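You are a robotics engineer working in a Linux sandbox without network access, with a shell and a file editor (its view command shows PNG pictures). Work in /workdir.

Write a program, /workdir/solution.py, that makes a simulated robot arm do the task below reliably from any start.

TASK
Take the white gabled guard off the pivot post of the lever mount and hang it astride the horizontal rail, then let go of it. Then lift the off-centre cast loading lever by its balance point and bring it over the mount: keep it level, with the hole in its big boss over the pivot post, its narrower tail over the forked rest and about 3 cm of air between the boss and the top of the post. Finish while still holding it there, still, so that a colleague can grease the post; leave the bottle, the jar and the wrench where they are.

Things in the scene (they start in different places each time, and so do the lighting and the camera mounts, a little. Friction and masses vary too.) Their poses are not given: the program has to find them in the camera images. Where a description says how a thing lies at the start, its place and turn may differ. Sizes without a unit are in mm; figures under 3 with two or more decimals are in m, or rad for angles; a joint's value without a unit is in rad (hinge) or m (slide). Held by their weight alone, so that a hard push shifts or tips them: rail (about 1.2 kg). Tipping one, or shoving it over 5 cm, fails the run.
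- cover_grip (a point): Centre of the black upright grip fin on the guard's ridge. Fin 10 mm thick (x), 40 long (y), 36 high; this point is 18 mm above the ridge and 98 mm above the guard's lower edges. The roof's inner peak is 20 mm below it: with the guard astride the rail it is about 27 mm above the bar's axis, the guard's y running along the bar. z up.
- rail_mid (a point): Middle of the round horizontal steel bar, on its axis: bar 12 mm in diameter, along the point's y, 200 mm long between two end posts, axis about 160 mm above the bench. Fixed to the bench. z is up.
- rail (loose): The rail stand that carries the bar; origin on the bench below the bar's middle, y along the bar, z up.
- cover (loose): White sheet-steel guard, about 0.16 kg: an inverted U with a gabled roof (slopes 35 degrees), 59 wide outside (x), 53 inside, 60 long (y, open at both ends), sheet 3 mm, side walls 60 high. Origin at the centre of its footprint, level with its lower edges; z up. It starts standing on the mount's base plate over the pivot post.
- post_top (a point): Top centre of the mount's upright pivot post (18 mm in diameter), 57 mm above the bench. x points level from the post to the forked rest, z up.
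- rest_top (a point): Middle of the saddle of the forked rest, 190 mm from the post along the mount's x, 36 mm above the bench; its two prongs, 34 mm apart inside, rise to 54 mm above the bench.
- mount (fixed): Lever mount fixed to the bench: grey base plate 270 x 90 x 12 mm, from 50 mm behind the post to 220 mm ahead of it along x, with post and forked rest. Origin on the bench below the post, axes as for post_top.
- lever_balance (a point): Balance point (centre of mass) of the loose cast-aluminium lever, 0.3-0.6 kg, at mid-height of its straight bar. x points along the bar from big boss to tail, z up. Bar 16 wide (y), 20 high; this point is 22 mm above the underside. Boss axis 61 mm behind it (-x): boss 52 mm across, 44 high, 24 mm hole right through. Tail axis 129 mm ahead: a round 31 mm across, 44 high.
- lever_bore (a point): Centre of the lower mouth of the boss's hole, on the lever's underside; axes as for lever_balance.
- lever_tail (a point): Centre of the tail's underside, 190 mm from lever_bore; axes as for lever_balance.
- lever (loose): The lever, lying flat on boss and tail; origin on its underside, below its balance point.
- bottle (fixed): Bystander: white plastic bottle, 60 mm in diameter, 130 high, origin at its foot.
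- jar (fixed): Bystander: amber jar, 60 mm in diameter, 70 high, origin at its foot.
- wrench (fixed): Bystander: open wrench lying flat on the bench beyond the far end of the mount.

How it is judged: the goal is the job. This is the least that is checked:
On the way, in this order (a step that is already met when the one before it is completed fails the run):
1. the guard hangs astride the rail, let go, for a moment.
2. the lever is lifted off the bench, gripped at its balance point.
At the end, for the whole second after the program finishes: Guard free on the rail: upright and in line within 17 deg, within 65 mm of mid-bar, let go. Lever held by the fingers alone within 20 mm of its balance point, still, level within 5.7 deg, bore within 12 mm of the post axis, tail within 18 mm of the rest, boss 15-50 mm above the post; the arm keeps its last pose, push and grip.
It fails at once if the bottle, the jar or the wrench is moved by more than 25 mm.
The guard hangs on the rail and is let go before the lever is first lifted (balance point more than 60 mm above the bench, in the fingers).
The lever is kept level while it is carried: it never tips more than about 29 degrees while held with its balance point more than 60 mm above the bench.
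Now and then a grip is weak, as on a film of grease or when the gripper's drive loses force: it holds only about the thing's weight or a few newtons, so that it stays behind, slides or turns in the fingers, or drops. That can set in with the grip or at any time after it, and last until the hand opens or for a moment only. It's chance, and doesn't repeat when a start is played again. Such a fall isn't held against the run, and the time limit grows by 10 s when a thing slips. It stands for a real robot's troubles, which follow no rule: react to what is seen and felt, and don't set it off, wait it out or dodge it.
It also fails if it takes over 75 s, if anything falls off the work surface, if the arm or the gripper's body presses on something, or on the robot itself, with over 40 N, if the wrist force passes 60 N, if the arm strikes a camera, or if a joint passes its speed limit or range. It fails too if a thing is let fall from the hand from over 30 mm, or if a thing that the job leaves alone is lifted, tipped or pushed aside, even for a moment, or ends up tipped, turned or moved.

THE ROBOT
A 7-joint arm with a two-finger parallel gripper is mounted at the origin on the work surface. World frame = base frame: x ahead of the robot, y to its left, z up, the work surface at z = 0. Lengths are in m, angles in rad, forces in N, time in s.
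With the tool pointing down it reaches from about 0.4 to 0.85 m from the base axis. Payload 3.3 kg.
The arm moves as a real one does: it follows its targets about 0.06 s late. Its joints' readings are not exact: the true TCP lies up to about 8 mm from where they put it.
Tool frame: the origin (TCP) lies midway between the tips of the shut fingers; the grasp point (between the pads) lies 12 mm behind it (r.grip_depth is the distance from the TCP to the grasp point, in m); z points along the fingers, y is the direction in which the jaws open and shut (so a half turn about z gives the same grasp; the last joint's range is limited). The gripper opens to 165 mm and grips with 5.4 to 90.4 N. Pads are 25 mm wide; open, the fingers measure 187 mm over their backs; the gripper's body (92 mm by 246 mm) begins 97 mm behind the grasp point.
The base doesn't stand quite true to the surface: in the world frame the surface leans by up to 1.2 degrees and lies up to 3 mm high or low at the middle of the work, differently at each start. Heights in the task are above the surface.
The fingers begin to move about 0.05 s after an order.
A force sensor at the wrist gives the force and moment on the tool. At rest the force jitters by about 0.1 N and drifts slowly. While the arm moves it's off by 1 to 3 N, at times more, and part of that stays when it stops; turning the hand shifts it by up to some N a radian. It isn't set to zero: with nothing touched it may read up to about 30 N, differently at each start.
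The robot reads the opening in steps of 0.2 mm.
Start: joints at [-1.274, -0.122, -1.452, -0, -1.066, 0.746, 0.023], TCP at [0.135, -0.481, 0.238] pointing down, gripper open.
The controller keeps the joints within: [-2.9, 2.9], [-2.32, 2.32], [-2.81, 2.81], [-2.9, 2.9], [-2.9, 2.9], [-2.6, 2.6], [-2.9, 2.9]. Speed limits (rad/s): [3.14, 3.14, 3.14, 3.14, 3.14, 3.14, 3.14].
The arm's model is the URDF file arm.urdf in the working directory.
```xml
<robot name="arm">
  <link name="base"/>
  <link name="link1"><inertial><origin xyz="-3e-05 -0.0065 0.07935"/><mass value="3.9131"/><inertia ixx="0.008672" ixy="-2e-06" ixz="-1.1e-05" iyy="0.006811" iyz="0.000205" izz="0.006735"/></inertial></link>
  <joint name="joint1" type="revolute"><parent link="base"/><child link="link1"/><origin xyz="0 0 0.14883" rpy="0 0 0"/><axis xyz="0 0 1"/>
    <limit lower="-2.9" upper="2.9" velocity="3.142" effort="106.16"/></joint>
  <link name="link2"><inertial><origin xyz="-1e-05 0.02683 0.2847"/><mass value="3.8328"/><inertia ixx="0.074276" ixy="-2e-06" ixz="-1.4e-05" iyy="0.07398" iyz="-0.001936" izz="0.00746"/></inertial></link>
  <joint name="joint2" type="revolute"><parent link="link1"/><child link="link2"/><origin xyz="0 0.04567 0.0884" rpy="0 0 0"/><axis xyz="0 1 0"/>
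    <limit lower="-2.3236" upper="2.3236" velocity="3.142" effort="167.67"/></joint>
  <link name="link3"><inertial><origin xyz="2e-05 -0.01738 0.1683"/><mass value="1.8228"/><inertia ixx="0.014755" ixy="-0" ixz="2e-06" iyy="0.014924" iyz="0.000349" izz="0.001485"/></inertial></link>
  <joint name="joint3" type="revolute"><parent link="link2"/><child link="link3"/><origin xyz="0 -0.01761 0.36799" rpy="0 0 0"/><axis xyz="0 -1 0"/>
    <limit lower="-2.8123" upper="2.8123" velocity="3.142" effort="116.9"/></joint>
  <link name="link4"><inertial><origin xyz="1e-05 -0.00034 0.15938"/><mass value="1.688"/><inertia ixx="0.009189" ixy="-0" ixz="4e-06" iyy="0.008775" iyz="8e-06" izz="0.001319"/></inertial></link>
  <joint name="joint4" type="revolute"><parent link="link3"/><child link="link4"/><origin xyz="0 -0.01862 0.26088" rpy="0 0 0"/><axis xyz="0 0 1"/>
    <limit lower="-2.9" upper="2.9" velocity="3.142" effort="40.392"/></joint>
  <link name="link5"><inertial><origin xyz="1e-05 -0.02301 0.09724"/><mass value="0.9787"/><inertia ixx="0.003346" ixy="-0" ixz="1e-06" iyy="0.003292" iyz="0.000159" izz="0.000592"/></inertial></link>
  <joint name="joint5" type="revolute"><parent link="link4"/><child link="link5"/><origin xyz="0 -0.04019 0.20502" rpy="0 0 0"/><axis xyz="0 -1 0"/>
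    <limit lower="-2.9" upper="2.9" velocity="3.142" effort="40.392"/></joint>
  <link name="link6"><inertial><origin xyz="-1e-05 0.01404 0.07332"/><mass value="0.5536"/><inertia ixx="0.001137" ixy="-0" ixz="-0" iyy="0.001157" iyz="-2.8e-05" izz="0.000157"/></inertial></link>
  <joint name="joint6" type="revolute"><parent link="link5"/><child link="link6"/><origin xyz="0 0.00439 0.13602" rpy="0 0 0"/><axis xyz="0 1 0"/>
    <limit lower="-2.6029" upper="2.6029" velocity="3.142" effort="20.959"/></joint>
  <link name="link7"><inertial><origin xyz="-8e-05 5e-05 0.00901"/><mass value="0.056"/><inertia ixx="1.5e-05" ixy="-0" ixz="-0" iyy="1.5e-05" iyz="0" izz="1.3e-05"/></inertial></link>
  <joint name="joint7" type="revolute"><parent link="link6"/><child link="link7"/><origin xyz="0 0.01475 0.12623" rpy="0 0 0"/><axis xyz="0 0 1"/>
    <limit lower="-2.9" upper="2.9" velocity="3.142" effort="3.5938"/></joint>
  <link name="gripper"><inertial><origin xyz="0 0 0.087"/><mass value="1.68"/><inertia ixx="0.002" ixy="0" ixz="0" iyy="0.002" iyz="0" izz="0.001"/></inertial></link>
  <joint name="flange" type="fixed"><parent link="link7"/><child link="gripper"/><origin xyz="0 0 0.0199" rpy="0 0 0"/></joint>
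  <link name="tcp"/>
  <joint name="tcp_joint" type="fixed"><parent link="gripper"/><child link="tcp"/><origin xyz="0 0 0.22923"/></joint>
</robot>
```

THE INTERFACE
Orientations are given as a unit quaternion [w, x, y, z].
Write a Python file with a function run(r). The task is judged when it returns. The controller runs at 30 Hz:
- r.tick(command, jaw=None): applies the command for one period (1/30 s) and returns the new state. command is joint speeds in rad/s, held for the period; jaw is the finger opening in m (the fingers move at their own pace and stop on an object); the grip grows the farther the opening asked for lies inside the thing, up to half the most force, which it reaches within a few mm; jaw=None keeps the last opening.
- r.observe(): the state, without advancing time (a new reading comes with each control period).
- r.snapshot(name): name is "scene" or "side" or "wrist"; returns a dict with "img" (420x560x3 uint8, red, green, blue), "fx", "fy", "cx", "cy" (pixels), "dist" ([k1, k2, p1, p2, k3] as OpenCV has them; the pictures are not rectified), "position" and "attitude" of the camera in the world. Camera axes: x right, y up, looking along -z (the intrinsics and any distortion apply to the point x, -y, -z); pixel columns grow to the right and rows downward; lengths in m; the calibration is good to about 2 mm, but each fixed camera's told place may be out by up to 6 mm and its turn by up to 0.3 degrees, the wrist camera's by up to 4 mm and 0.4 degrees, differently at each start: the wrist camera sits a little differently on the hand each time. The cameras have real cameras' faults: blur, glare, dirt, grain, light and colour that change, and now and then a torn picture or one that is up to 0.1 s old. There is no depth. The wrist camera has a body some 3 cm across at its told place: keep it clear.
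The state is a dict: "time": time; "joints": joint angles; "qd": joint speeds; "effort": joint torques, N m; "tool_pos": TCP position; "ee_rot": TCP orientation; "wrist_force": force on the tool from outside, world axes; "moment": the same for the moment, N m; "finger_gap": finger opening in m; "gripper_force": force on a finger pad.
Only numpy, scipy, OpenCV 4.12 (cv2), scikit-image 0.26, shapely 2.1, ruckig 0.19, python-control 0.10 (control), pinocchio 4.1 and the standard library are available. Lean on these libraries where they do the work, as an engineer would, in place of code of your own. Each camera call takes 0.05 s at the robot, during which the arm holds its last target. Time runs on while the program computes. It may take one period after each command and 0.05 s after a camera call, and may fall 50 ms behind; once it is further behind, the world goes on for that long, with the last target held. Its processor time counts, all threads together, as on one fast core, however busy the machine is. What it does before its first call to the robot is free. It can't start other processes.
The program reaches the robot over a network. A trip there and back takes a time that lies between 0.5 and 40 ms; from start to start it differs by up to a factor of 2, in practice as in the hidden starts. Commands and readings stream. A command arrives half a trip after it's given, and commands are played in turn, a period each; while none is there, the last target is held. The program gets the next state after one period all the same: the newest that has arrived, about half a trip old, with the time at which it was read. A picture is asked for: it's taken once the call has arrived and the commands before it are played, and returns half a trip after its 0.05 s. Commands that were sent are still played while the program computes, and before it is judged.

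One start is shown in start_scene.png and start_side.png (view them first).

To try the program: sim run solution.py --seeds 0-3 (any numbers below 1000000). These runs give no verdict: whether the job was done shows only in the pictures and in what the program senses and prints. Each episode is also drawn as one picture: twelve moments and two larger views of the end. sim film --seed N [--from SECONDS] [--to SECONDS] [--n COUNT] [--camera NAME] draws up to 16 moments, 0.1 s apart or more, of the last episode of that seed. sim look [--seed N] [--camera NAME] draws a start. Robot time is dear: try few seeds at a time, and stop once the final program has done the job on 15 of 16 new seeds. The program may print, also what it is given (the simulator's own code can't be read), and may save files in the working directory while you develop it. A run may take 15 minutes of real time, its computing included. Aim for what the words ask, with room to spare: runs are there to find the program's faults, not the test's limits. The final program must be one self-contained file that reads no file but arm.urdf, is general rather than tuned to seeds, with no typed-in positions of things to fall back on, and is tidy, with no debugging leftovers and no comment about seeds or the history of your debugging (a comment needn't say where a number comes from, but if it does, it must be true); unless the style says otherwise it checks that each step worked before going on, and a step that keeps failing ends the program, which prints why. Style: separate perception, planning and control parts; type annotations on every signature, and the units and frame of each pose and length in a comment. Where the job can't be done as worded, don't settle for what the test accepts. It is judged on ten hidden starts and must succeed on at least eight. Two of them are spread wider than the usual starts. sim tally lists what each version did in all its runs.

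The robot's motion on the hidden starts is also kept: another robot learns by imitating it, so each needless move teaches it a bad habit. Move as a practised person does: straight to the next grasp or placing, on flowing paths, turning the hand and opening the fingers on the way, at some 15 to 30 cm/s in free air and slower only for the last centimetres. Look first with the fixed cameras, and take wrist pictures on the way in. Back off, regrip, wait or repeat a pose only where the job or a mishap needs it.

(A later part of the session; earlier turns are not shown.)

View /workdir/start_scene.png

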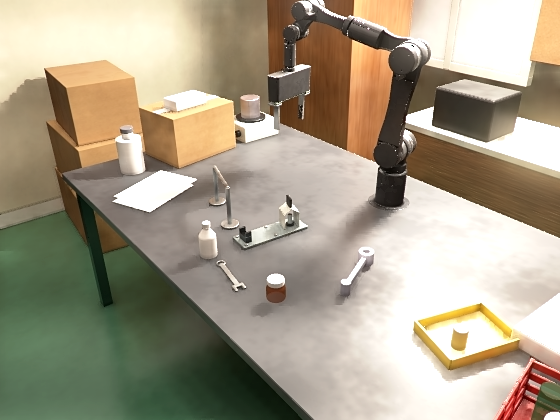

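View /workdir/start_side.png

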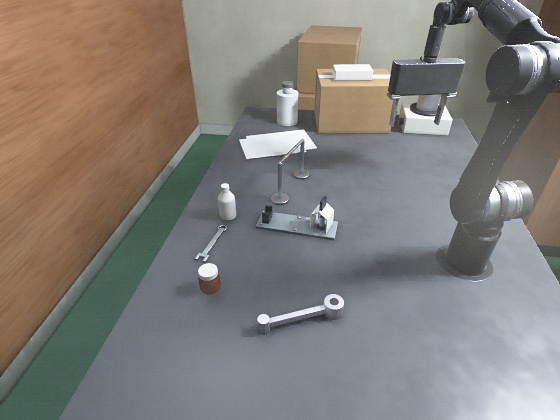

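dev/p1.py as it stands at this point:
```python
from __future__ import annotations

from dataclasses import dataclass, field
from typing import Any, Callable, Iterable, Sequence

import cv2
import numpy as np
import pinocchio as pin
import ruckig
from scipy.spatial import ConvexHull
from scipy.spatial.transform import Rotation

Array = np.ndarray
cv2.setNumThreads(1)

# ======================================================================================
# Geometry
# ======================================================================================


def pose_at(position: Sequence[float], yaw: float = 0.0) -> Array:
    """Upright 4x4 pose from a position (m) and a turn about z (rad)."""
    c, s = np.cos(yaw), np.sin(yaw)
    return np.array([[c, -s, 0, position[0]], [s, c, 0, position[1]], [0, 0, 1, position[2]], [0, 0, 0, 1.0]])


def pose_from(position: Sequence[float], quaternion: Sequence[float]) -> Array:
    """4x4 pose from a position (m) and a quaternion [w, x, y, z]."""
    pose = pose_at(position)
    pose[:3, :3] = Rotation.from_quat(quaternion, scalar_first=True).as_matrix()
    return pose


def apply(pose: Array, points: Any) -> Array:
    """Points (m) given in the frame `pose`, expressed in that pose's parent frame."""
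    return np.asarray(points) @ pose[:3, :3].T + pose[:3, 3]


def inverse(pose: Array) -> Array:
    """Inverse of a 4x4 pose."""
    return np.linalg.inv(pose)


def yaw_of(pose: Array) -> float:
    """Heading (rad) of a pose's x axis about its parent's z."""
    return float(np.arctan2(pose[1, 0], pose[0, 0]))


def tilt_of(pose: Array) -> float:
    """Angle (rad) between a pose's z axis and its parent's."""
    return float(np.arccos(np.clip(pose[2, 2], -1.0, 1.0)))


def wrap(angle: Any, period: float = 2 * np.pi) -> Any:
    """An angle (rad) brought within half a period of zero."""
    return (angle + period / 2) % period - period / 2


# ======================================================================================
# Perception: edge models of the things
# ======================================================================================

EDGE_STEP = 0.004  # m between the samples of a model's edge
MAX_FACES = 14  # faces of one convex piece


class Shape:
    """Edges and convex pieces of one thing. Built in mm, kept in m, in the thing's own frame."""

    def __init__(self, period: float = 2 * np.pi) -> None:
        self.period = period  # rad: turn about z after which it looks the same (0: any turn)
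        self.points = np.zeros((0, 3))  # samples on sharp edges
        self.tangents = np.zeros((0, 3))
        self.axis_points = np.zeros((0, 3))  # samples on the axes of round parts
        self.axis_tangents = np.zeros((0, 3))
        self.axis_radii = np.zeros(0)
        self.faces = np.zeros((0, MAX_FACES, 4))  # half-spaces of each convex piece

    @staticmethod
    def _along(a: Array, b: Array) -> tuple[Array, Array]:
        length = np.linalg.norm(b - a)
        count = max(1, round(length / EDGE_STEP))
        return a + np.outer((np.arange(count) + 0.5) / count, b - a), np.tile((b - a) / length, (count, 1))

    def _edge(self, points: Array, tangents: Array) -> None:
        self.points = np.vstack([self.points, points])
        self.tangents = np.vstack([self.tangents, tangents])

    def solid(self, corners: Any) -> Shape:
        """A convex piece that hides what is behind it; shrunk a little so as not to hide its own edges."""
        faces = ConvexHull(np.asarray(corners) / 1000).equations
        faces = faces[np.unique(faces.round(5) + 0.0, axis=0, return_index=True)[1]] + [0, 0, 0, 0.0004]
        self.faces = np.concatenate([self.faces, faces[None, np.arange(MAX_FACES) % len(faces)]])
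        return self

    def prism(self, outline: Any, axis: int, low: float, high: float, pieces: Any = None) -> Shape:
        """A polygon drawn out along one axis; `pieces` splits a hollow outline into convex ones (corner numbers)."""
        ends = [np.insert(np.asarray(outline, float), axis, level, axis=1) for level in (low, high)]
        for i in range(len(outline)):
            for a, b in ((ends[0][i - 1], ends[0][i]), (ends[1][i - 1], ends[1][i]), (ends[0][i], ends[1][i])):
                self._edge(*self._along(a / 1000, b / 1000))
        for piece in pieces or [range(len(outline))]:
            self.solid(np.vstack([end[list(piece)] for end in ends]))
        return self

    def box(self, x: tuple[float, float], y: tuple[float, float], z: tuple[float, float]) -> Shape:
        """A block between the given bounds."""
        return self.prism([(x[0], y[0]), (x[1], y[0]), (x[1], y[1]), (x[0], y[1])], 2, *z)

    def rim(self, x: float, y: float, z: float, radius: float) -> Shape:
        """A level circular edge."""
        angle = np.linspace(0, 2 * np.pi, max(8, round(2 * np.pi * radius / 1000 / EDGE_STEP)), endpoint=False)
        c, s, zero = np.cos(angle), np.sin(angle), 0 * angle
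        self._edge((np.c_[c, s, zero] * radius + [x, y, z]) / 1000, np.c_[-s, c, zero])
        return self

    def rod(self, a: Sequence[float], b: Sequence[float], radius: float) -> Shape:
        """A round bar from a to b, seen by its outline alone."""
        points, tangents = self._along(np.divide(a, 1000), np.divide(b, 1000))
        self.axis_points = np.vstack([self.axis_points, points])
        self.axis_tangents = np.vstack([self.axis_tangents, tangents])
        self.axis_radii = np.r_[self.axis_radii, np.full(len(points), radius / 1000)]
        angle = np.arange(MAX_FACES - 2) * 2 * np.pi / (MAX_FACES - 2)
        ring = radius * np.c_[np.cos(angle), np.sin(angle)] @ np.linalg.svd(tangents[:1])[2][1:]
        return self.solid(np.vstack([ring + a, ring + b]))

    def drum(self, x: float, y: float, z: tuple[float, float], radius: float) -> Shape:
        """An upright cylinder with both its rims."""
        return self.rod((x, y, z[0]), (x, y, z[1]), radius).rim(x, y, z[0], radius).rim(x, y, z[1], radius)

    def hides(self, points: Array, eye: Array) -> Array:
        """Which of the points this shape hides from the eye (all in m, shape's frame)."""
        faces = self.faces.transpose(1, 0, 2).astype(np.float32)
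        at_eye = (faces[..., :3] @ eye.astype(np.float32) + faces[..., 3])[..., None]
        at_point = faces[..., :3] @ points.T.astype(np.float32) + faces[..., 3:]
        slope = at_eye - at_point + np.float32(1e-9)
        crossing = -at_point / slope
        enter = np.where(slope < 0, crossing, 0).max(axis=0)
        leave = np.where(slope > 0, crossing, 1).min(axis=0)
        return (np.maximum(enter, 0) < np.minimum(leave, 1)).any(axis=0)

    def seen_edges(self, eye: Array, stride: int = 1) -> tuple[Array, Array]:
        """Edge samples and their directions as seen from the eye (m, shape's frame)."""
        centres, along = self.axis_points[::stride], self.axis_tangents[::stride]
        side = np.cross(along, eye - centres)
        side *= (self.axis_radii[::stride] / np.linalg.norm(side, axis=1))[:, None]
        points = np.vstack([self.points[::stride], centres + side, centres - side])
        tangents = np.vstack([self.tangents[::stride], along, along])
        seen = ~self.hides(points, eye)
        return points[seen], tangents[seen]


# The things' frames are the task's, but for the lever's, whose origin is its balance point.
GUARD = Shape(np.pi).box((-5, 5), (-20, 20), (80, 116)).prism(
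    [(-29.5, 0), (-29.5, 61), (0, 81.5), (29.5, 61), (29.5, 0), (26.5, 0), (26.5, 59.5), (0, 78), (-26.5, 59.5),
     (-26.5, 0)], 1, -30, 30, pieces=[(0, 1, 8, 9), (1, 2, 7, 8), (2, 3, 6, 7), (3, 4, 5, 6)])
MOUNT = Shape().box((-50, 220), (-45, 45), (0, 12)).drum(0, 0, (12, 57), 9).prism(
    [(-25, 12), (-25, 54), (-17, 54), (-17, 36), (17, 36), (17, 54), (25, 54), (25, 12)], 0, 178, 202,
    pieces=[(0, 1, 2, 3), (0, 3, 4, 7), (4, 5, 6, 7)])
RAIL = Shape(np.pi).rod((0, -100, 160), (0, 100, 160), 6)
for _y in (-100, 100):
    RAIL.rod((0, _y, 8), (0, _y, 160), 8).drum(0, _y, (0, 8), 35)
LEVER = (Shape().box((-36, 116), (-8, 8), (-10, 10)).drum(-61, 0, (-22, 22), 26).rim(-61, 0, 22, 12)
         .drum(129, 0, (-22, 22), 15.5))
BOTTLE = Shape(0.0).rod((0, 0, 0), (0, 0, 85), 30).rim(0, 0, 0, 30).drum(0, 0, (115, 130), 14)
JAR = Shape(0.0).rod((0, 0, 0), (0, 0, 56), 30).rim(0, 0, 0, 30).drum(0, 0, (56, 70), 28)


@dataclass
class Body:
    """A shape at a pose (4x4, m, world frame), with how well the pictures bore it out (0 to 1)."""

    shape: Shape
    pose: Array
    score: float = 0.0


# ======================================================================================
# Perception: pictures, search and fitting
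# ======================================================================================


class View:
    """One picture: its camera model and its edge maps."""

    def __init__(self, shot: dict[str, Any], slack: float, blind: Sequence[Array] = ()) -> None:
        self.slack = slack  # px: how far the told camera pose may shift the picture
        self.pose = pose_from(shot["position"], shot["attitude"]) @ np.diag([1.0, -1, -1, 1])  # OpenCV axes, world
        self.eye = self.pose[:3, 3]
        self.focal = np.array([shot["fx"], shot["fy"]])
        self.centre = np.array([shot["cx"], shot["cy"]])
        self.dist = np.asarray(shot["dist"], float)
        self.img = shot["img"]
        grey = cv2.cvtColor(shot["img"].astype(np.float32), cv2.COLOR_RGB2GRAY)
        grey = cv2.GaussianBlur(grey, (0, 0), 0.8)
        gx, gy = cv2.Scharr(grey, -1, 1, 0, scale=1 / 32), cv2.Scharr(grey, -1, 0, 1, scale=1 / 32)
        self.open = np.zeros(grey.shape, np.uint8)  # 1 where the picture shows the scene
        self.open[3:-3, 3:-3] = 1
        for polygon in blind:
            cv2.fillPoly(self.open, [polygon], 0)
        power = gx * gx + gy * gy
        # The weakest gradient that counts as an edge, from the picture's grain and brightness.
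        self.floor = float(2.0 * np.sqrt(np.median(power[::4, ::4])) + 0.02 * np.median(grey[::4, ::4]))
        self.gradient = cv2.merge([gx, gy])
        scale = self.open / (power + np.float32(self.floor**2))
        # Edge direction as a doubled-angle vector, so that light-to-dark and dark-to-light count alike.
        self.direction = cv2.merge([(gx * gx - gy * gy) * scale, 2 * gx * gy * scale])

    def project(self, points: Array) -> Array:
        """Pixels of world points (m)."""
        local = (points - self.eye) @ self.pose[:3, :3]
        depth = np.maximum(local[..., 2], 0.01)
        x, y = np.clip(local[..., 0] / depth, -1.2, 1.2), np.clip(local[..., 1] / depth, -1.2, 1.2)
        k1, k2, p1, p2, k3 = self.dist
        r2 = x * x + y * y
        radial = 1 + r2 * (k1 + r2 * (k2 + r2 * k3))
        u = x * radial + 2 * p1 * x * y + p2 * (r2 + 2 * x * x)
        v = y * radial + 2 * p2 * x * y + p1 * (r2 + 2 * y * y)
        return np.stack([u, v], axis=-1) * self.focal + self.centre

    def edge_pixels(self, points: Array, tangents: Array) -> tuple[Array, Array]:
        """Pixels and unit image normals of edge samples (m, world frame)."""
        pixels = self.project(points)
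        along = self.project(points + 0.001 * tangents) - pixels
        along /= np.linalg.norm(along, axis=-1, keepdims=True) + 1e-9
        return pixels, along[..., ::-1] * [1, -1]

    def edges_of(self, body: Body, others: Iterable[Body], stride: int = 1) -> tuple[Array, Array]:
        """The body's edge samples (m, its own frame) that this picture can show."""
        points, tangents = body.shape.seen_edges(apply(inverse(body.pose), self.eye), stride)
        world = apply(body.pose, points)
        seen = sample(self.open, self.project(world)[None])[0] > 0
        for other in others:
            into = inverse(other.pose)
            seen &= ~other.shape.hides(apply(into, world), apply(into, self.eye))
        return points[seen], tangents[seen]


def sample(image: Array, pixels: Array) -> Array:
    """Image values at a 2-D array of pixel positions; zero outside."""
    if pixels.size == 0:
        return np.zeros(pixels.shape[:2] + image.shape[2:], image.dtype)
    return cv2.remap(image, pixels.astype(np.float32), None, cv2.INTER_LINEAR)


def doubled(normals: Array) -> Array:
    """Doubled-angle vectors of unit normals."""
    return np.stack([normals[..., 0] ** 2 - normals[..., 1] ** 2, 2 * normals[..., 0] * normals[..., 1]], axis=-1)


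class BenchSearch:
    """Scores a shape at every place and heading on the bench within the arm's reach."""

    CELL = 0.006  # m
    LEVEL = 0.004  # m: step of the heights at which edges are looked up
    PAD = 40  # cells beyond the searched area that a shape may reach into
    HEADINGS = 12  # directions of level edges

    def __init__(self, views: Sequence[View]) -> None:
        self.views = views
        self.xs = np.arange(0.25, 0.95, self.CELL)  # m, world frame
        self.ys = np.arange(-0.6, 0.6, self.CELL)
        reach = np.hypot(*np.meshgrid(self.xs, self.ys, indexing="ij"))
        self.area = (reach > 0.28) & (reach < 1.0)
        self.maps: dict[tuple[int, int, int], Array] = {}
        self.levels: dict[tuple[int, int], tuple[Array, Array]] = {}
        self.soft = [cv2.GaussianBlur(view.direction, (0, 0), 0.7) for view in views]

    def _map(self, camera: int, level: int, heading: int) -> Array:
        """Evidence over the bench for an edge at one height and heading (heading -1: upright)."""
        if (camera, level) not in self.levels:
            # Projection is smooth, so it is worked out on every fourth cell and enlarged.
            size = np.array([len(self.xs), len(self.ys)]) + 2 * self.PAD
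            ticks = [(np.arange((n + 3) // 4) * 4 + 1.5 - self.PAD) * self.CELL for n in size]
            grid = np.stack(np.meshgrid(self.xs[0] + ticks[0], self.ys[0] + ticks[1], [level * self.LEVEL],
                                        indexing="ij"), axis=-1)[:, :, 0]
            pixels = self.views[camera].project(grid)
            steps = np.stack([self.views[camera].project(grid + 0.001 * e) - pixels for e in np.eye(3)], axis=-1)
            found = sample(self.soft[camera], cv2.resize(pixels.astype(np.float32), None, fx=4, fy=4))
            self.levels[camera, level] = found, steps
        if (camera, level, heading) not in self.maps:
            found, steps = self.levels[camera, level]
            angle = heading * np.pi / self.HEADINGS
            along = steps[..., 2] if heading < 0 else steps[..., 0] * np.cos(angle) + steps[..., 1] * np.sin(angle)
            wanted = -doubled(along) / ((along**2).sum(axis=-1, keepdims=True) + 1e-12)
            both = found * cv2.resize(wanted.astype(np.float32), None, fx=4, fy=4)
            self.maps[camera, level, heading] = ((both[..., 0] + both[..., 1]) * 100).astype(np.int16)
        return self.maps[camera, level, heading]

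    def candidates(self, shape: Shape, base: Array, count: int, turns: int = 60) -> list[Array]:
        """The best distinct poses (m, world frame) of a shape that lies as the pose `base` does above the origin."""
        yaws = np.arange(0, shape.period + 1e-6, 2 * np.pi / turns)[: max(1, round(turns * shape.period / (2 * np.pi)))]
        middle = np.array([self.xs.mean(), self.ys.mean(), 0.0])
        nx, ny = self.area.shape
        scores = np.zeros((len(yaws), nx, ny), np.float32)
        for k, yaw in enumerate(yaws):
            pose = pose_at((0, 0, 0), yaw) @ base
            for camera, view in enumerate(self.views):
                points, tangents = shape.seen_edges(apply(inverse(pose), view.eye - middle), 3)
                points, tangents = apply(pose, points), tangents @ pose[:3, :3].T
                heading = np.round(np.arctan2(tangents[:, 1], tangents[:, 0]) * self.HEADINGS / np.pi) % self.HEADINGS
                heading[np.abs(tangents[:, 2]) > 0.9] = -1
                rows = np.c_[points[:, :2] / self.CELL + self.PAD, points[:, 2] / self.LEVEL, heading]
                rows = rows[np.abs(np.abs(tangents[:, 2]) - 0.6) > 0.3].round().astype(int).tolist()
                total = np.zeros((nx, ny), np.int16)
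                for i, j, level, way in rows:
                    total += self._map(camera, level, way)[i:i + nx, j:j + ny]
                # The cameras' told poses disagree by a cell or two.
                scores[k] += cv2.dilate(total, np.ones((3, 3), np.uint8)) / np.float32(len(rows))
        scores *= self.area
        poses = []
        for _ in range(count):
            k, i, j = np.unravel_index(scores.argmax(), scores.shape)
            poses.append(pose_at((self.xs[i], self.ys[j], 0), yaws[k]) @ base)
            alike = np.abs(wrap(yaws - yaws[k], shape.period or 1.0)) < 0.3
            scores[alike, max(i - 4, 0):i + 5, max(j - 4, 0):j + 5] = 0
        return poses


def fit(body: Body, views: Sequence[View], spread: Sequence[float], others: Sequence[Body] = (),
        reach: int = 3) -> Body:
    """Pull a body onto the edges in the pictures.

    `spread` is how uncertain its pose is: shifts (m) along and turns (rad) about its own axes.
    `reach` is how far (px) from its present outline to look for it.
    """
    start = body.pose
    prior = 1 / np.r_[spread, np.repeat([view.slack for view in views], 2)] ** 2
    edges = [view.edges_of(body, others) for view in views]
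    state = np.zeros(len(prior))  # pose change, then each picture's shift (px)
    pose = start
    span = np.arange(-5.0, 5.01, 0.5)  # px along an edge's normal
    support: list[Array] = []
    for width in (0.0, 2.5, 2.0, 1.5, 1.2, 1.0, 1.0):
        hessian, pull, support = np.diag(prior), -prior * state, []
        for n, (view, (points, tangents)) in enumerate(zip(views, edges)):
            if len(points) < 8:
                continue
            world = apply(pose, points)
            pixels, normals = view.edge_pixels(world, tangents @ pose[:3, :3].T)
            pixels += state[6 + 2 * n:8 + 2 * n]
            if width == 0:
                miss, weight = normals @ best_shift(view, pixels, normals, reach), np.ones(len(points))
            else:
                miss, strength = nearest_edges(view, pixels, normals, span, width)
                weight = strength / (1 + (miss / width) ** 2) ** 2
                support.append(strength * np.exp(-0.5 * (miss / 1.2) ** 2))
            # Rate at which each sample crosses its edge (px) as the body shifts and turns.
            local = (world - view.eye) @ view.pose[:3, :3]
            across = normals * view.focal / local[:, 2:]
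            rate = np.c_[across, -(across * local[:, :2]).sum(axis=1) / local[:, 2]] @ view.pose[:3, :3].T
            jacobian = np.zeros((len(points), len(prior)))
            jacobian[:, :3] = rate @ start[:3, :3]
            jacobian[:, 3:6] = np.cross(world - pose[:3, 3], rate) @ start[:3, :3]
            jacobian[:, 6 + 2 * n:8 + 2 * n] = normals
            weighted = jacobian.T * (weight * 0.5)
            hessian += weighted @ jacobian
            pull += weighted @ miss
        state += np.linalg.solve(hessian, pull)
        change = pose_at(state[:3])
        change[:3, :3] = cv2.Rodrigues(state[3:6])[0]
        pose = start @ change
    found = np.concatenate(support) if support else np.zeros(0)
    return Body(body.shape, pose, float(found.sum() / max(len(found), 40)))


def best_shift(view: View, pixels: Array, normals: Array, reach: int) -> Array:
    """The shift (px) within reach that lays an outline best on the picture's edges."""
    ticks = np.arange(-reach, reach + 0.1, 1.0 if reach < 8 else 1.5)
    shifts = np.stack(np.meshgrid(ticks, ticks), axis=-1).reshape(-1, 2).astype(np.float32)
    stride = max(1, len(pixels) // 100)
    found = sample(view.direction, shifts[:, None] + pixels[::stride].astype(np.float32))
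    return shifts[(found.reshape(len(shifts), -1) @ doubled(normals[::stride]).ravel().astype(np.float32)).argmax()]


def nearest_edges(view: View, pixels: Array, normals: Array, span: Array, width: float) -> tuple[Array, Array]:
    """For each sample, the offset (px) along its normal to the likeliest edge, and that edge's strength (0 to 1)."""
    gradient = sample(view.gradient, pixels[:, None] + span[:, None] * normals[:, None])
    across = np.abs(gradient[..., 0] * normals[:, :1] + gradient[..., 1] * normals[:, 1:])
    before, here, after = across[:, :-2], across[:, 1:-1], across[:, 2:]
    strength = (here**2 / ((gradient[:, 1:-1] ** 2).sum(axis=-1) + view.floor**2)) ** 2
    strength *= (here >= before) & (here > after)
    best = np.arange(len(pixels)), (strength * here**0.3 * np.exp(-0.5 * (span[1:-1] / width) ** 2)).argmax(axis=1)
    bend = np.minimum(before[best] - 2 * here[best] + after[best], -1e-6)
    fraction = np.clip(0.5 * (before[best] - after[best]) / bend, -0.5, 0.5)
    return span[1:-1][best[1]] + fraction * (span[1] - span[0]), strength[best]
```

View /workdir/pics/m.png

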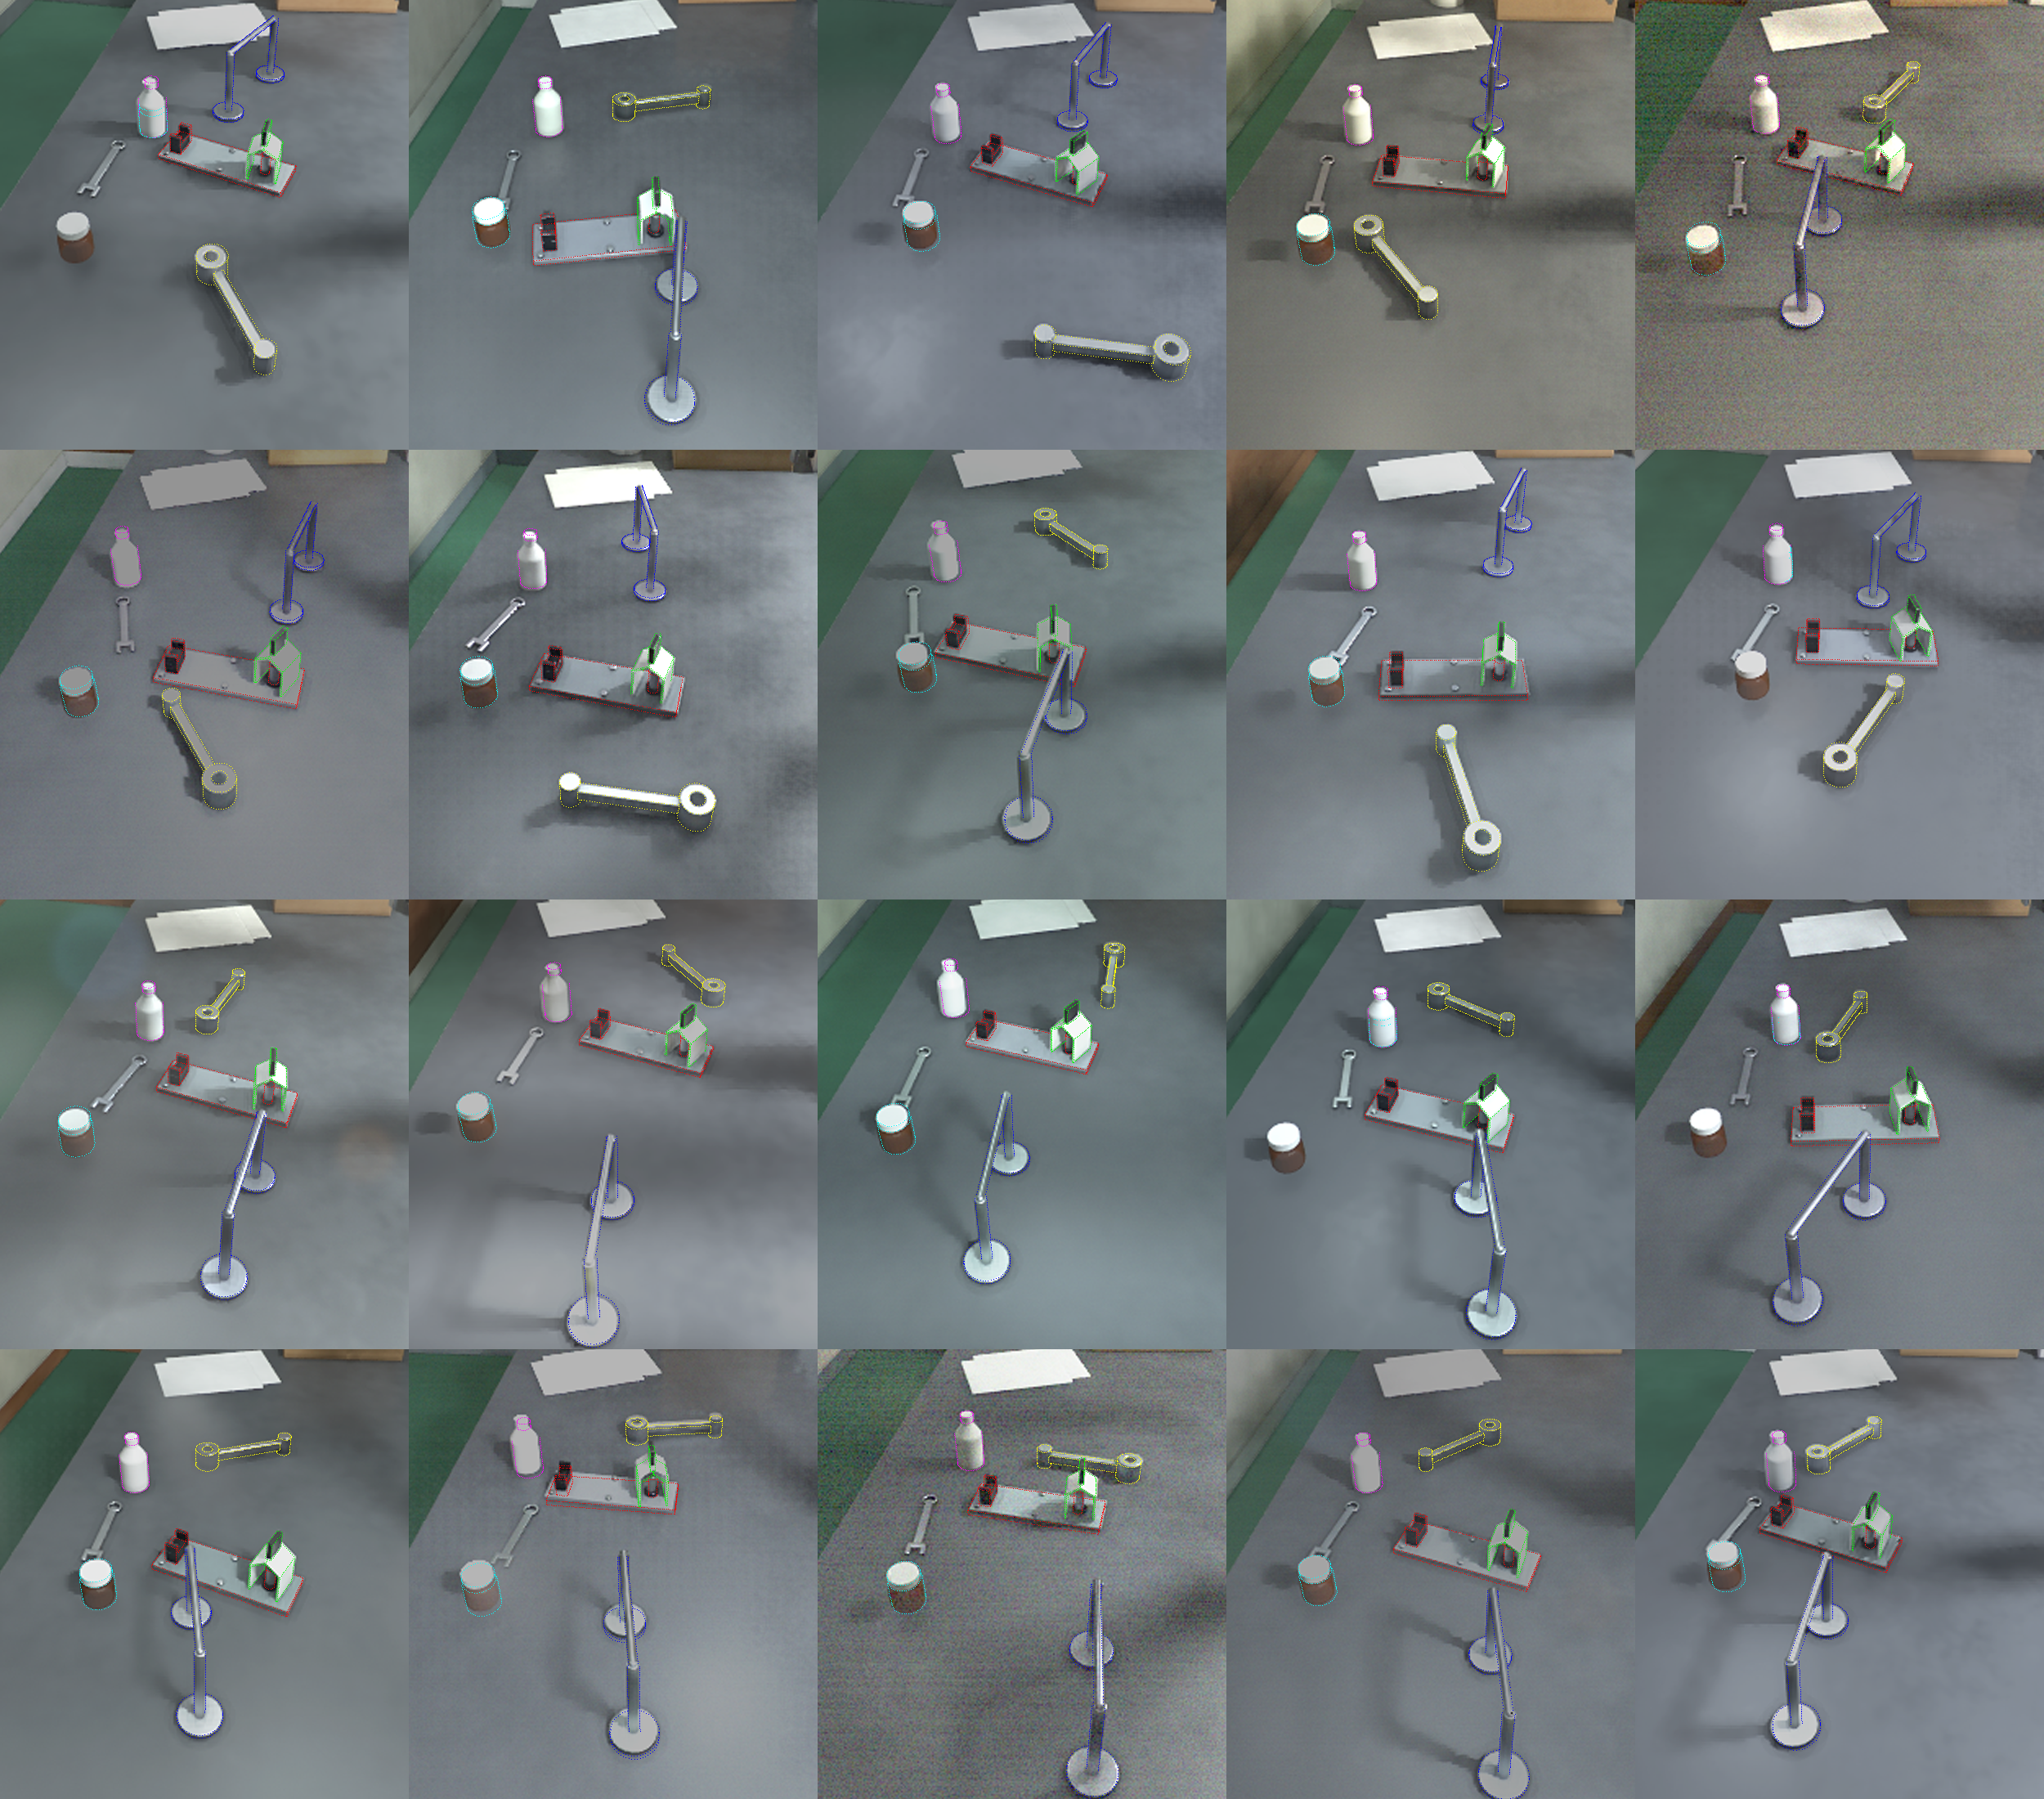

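```bash
cd /workdir; python3 - <<'E'
s=open('dev/p1.py').read()
s=s.replace("""        self.faces = np.zeros((0, MAX_FACES, 4))  # half-spaces of each convex piece
""","""        self.faces = np.zeros((0, MAX_FACES, 4))  # half-spaces of each convex piece
        self.pieces: list[Array] = []  # corners of each convex piece
""")
s=s.replace("""        faces = ConvexHull(np.asarray(corners) / 1000).equations
""","""        self.pieces.append(np.asarray(corners) / 1000)
        faces = ConvexHull(self.pieces[-1]).equations
""")
open('dev/p1.py','w').write(s)
E
cat > dev/p2.py <<'E'


# ======================================================================================
# Planning: kinematics, clearance and paths
#
# The hand frame sits at the grasp point: x towards the wrist camera's side, y along the jaws,
# z back along the fingers (up when they point down). A "hand" is that frame in the world as
# [x, y, z (m), heading, lean, roll (rad, about z, y, x in turn)].
# ======================================================================================

PERIOD = 1 / 30  # s


def hand_pose(hand: Array) -> Array:
    """4x4 pose (m, world frame) of a hand."""
    pose = pose_at(hand[:3])
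    pose[:3, :3] = pin.rpy.rpyToMatrix(hand[5], hand[4], hand[3])
    return pose


def hand_from(pose: Array) -> Array:
    """The hand at a 4x4 pose (m, world frame), its heading within half a turn of pointing away from the base."""
    roll, lean, heading = pin.rpy.matrixToRpy(np.ascontiguousarray(pose[:3, :3]))
    outward = np.arctan2(pose[1, 3], pose[0, 3])
    return np.r_[pose[:3, 3], outward + wrap(heading - outward), lean, roll]


def raised(hand: Array, height: float) -> Array:
    """The same hand `height` (m) higher."""
    return hand + [0, 0, height, 0, 0, 0]


class Kinematics:
    """Forward and inverse kinematics of the hand frame."""

    def __init__(self, grip_depth: float, posture: Array) -> None:
        self.model = pin.buildModelFromUrdf("arm.urdf")
        tcp = self.model.frames[self.model.getFrameId("tcp")]
        self.tcp_to_hand = pin.SE3(np.diag([-1.0, 1, -1]), np.array([0, 0, -grip_depth]))
        self.frame = self.model.addFrame(
            pin.Frame("hand", tcp.parentJoint, tcp.placement * self.tcp_to_hand, pin.FrameType.OP_FRAME))
        self.data = self.model.createData()
        self.posture = posture  # rad: the spare joint is used to stay near this

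    def forward(self, joints: Array) -> Array:
        """Pose of the hand frame (m, world frame)."""
        pin.framesForwardKinematics(self.model, self.data, joints)
        return self.data.oMf[self.frame].homogeneous

    def solve(self, hand: Array, joints: Array, rounds: int = 3, settle: float = 0.0) -> Array:
        """Joints (rad) near the given ones that reach a hand, moved the share `settle` towards the posture."""
        goal = hand_pose(hand)
        for _ in range(rounds):
            pose = self.forward(joints)
            error = np.r_[goal[:3, 3] - pose[:3, 3], pin.log3(goal[:3, :3] @ pose[:3, :3].T)]
            jacobian = pin.computeFrameJacobian(self.model, self.data, joints, self.frame, pin.LOCAL_WORLD_ALIGNED)
            drift = settle * (self.posture - joints) * [0, 1, 1, 1, 1, 1, 0]
            step = jacobian.T @ np.linalg.solve(jacobian @ jacobian.T + 1e-5 * np.eye(6), error - jacobian @ drift)
            joints = joints + np.clip(step + drift, -0.4, 0.4)
        return joints

    def joints_for(self, hand: Array) -> Array:
        """Joints (rad) for a hand anywhere over the bench; the last joint is not wrapped into its range."""
        outward = np.arctan2(hand[1], hand[0])
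        return self.solve(hand, np.r_[outward, self.posture[1:6], outward - hand[3]], 12, 0.2)


class Relief:
    """Height of the things on the bench, each widened by a margin (m, world frame)."""

    CELL = 0.004  # m
    CORNER = np.array([-0.2, -0.9])  # m
    SIZE = (350, 450)  # cells

    def __init__(self, bodies: Iterable[Body], margin: float) -> None:
        heights = np.zeros(self.SIZE, np.float32)
        pieces = [apply(body.pose, piece) for body in bodies for piece in body.shape.pieces]
        for corners in sorted(pieces, key=lambda piece: piece[:, 2].max()):
            cells = np.round((corners[:, :2] - self.CORNER) / self.CELL).astype(np.int32)
            cv2.fillConvexPoly(heights, cv2.convexHull(cells[:, ::-1].copy()), float(corners[:, 2].max()))
        width = 2 * round(margin / self.CELL) + 1
        self.heights = cv2.dilate(heights, cv2.getStructuringElement(cv2.MORPH_ELLIPSE, (width, width)))

    def headroom(self, hand: Array, points: Array) -> float:
        """Least height (m) above the relief of points given in the hand frame (m)."""
        world = apply(hand_pose(hand), points)
        cells = np.clip(np.round((world[:, :2] - self.CORNER) / self.CELL).astype(int), 0, np.subtract(self.SIZE, 1))
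        return float((world[:, 2] - self.heights[cells[:, 0], cells[:, 1]]).min())


# Underside of the gripper's body (m, hand frame).
PALM = np.array([(x, y, 0.097) for x in np.linspace(-0.046, 0.046, 7) for y in np.linspace(-0.123, 0.123, 17)])


def fingertips(gap: float) -> Array:
    """Corners of the fingers' tips (m, hand frame) at an opening (m)."""
    return np.array([(x, side * (gap / 2 + back), -0.012)
                     for x in (-0.0125, 0.0125) for side in (-1, 1) for back in (0, 0.011)])


@dataclass(frozen=True)
class Pace:
    """Limits of one stroke."""

    speed: float  # m/s
    speed_up: float  # m/s^2
    slow_down: float  # m/s^2
    turn: float = 1.5  # rad/s


TRAVEL = Pace(0.27, 0.7, 0.6)
CARRY = Pace(0.25, 0.6, 0.55, 1.3)
RISE = Pace(0.20, 0.7, 0.6)
LAND = Pace(0.15, 0.7, 0.22)


def stroke(change: Array, pace: Pace, ticks: int = 0) -> Array:
    """A jerk-limited straight move from rest to rest, as the hand's offset after each of at least `ticks` periods."""
    length = max(np.linalg.norm(change[:3]), np.linalg.norm(change[3:]) * pace.speed / pace.turn, 1e-5)
    wish = ruckig.InputParameter(1)
    wish.current_position, wish.target_position = [0.0], [length]
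    wish.max_velocity, wish.max_jerk = [pace.speed], [6 * pace.speed_up]
    wish.max_acceleration, wish.min_acceleration = [pace.speed_up], [-pace.slow_down]
    course = ruckig.Trajectory(1)
    ruckig.Ruckig(1).calculate(wish, course)
    count = max(ticks, int(np.ceil(course.duration / PERIOD)))
    shares = [course.at_time(course.duration * (k + 1) / count)[0][0] / length for k in range(count)]
    return np.outer(shares, change)


def overlay(*parts: tuple[int, Array]) -> Array:
    """The sum of strokes that each start after their own number of periods."""
    total = np.zeros((max(start + len(part) for start, part in parts), 6))
    for start, part in parts:
        if len(part):
            total[start:start + len(part)] += part
            total[start + len(part):] += part[-1]
    return total


def transfer(start: Array, goal: Array, relief: Relief, outline: Array, pace: Pace, air: float) -> Array:
    """One flowing path of offsets from hand to hand that keeps the outline (m, hand frame) `air` (m) over the relief.

    A rise, a level move and a descent overlap as far as that clearance lets them.
    """
    level = stroke((goal - start) * [1, 1, 0, 1, 1, 1], pace)
    sweep = np.array([1, 1, 0, 0.15, 0.15, 0.15])  # m moved by the outline for each unit of the hand's numbers
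    underway = (np.linalg.norm(level * sweep, axis=1) > 0.003) & (
        np.linalg.norm((level - level[-1]) * sweep, axis=1) > 0.003)
    needed = np.array([air - relief.headroom(start + offset, outline) if moving else -np.inf
                       for offset, moving in zip(level, underway)])  # m above the start
    top = max(needed.max(), goal[2] - start[2], 0.0)
    up, down = raised(np.zeros(6), top), raised(np.zeros(6), goal[2] - start[2] - top)

    def is_clear(path: Array, lead: int) -> bool:
        return bool((path[lead:lead + len(level), 2] >= needed - 1e-4).all())

    rise = stroke(up, RISE)
    lead = next(n for n in range(len(rise) + 1) if is_clear(overlay((0, rise), (n, level)), n))
    arrival = lead + len(level)
    for begin in range(len(rise) * 2 // 3, max(arrival, len(rise)) + 3, 2):
        path = overlay((0, rise), (lead, level), (begin, stroke(down, RISE, arrival + 5 - begin if down[2] < -0.002 else 0)))
        if is_clear(path, lead):
            break
    return path


def landing(start: Array, goal: Array) -> Array:
    """The last centimetres, as offsets: lined up first, slowing down to the goal."""
    down = stroke((goal - start) * [0, 0, 1, 0, 0, 0], LAND)
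    return overlay((0, down), (0, stroke((goal - start) * [1, 1, 0, 1, 1, 1], CARRY, len(down) // 2)))


# ======================================================================================
# Control
# ======================================================================================


class Mishap(Exception):
    """A step did not work."""


class Arm:
    """Plays paths of the hand frame and watches the grip and the wrist force."""

    JOINT_LIMITS = np.array([2.9, 2.32, 2.81, 2.9, 2.9, 2.6, 2.9]) - 0.02  # rad
    JOINT_SPEED = 2.6  # rad/s

    def __init__(self, robot: Any) -> None:
        self.robot = robot
        self.state = robot.observe()
        self.joints = np.array(self.state["joints"], float)  # rad, as commanded
        self.kinematics = Kinematics(robot.grip_depth, self.joints.copy())
        self.hand = hand_from(self.kinematics.forward(self.joints))  # as commanded
        self.ahead = np.zeros((0, 6))  # hands still to be commanded, one a period
        self.jaw = float(self.state["finger_gap"])  # m, as commanded

    @property
    def goal(self) -> Array:
        """The hand at which the motion under way ends."""
        return self.ahead[-1] if len(self.ahead) else self.hand

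    def tick(self) -> None:
        """One control period."""
        joints = self.joints
        if len(self.ahead):
            pace = np.linalg.norm(self.ahead[0, :3] - self.hand[:3])
            self.hand, self.ahead = self.ahead[0], self.ahead[1:]
            joints = self.kinematics.solve(self.hand, joints, 3, 2 * pace)
        step = np.clip(joints, -self.JOINT_LIMITS, self.JOINT_LIMITS) - self.joints
        step /= max(1.0, np.abs(step).max() / (self.JOINT_SPEED * PERIOD))
        self.joints = self.joints + step
        self.state = self.robot.tick(step / PERIOD, jaw=self.jaw)

    def move(self, path: Array, spare: int = 0) -> None:
        """Add a path of offsets to what is left of the last one, and play it to `spare` periods before its end."""
        self.ahead = self.hand + overlay((0, self.ahead - self.hand), (0, path))
        while len(self.ahead) > spare:
            self.tick()
E
cat > dev/nom.py <<'E'

BLIND=[np.array([(115,178),(278,178),(278,306),(560,300),(560,420),(0,420),(0,306),(115,290)])]
def run(r):
    import pickle,time
    log=[];shots=[]
    class W:
        grip_depth=r.grip_depth
        def observe(s): return r.observe()
        def tick(s,c,jaw=None):
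            st=r.tick(c,jaw=jaw); log.append((st,arm.joints.copy(),jaw)); return st
    arm=Arm(W())
    def snap(n):
        s=r.snapshot(n); shots.append((n,s,r.observe(),len(log))); return s
    np.set_printoptions(precision=4,suppress=True)
    try:
        V=[View(snap(c),1.5) for c in('scene','side')]
        S=BenchSearch(V);B=[]
        for sh,z in((MOUNT,0),(GUARD,.012),(RAIL,0),(LEVER,.022),(BOTTLE,0)):
            B.append(max([fit(Body(sh,p),V,[.02,.02,.004,.01,.01,.1],B) for p in S.candidates(sh,pose_at((0,0,z)),3)],key=lambda b:b.score))
        mount,guard,rail,lever,bottle=B
        def wrist(b,oth=(),spread=[.01,.01,.005,.015,.015,.05],v=None,reach=18):
            v=v or View(snap('wrist'),.3,BLIND); n=fit(b,[v],spread,oth,reach)
            print('t',arm.state['time'],'fit',n.score,n.pose[:3,3]-b.pose[:3,3],yaw_of(n.pose)-yaw_of(b.pose)); return n,v
        def wait(n):
            for _ in range(n): arm.tick()
        def G(g): return hand_from(pose_at(apply(g.pose,[0,0,.101]),wrap(yaw_of(g.pose),np.pi)-np.pi/2))
        arm.jaw=.06
        o=np.vstack([PALM,fingertips(.06)])
        arm.move(transfer(arm.goal,raised(G(guard),.07),Relief(B,.02),o,TRAVEL,.02),4)
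        m2,v=wrist(mount,[guard]); guard,_=wrist(guard,[mount],v=v)
        arm.move(landing(arm.goal,G(guard))); arm.jaw=0; wait(25)
        inh=inverse(hand_pose(arm.hand))@guard.pose; snap('wrist')
        def Rr(r_): return hand_from(pose_at(apply(r_.pose,[0,0,.19]),wrap(yaw_of(r_.pose),np.pi)-np.pi/2))
        arm.move(transfer(arm.goal,raised(Rr(rail),.105),Relief([mount,rail,bottle],.02),np.vstack([o,apply(inh,GUARD.points[::3])]),CARRY,.025),4)
        g=Body(GUARD,hand_pose(arm.hand)@inh)
        rail,v=wrist(rail,[g]); wrist(g,v=v)
        arm.move(landing(arm.goal,raised(Rr(rail),.006))); wait(8); f0=arm.state['wrist_force'][2]
        for k in range(60):
            arm.move(np.array([[0,0,-.0003,0,0,0]]))
            if arm.state['wrist_force'][2]-f0>4: break
        print('contact',.006-k*.0003); wait(5)
        arm.jaw=.06; wait(12); snap('wrist')
        guard=Body(GUARD,hand_pose(arm.hand)@inh)
        def L(l): return hand_from(pose_at(apply(l.pose,[0,0,.002]),yaw_of(l.pose)))
        arm.move(transfer(arm.goal,raised(L(lever),.07),Relief([mount,rail,bottle,guard,lever],.02),o,TRAVEL,.02),4)
        lever,v=wrist(lever)
        arm.move(landing(arm.goal,L(lever))); arm.jaw=0; wait(25); snap('wrist')
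        inh=inverse(hand_pose(arm.hand))@lever.pose
        def M(m): return hand_from(pose_at(apply(m.pose,[0.061,0,.111]),yaw_of(m.pose)))
        arm.move(transfer(arm.goal,raised(M(mount),.03),Relief([mount,rail,bottle,guard],.025),np.vstack([o,apply(inh,LEVER.points[::3])]),CARRY,.025),4)
        l=Body(LEVER,hand_pose(arm.hand)@inh)
        mount,v=wrist(mount,[l]); wrist(l,v=v)
        arm.move(landing(arm.goal,M(mount))); wait(8)
        for c in ('wrist','scene','side'): snap(c)
    finally:
        fn='data/r_%d.pkl'%(time.time_ns()%10**9); print(fn); pickle.dump((log,shots),open(fn,'wb'))
E
cat dev/p1.py dev/p2.py dev/nom.py > dev/try.py; time sim run dev/try.py --seeds 6-7
```

```text
seed 6: ran (20.69 s, 0.65 s of it while the program computed)
  peaks (forces smoothed over 0.04 s; joint_speed as a share of its limit): {'wrist_N': 7.62, 'joint_speed': 0.3}
  printed:
    t 3.8917 fit 0.6501444323401778 [-0.004  -0.0038  0.0052] -0.007061734547366243
    t 3.8917 fit 0.6417623029560267 [-0.0026  0.0046  0.0033] -0.009226327083075692
    t 8.4583 fit 0.6690728514627142 [-0.0074  0.0081 -0.0029] -0.02792160654994713
    t 8.4583 fit 0.7184921738807568 [-0.0005 -0.0007  0.0004] 0.0007382645981715008
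    contact 0.0033000000000000004
    t 14.4167 fit 0.7031030137757662 [ 0.0003 -0.0038  0.0013] -0.009814982223484741
    t 18.1 fit 0.6650743914249528 [-0.0059 -0.0091  0.0038] -0.004654133479110763
    t 18.1 fit 0.5837722447279622 [-0.0005  0.0009  0.002 ] -0.00443747123491435
    data/r_473146662.pkl
seed 7: ran (22.07 s, 0.66 s of it while the program computed)
  peaks (forces smoothed over 0.04 s; joint_speed as a share of its limit): {'wrist_N': 9.66, 'joint_speed': 0.62}
  printed:
    t 3.9 fit 0.7627248875946377 [ 0.0021 -0.0043  0.0039] 0.0027658544818441044
    t 3.9 fit 0.5807959093699393 [ 0.0007 -0.0034  0.002 ] -0.013391709969354293
    t 7.9 fit 0.7246257741010752 [ 0.0022  0.0001 -0.0025] 0.02895628033961506
    t 7.9 fit 0.6589438203534755 [ 0.0039 -0.0014  0.004 ] 0.014483683876173686
    contact -0.0008999999999999989
    t 14.725 fit 0.5254553947076283 [-0.0027 -0.0132 -0.0027] -0.002249856515469162
    t 19.4583 fit 0.8116258605973715 [-0.0006 -0.0079  0.0021] 0.0033608973931239516
    t 19.4583 fit 0.22182506157398277 [ 0.007   0.0078 -0.0006] 0.0004234940336922677
    data/r_209234360.pkl
seed 6 drawn, picture: /workdir/pics/film_22_6.png
seed 7 drawn, picture: /workdir/pics/film_22_7.png
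2 run

real	0m24.198s
user	0m0.027s
sys	0m0.000s
```

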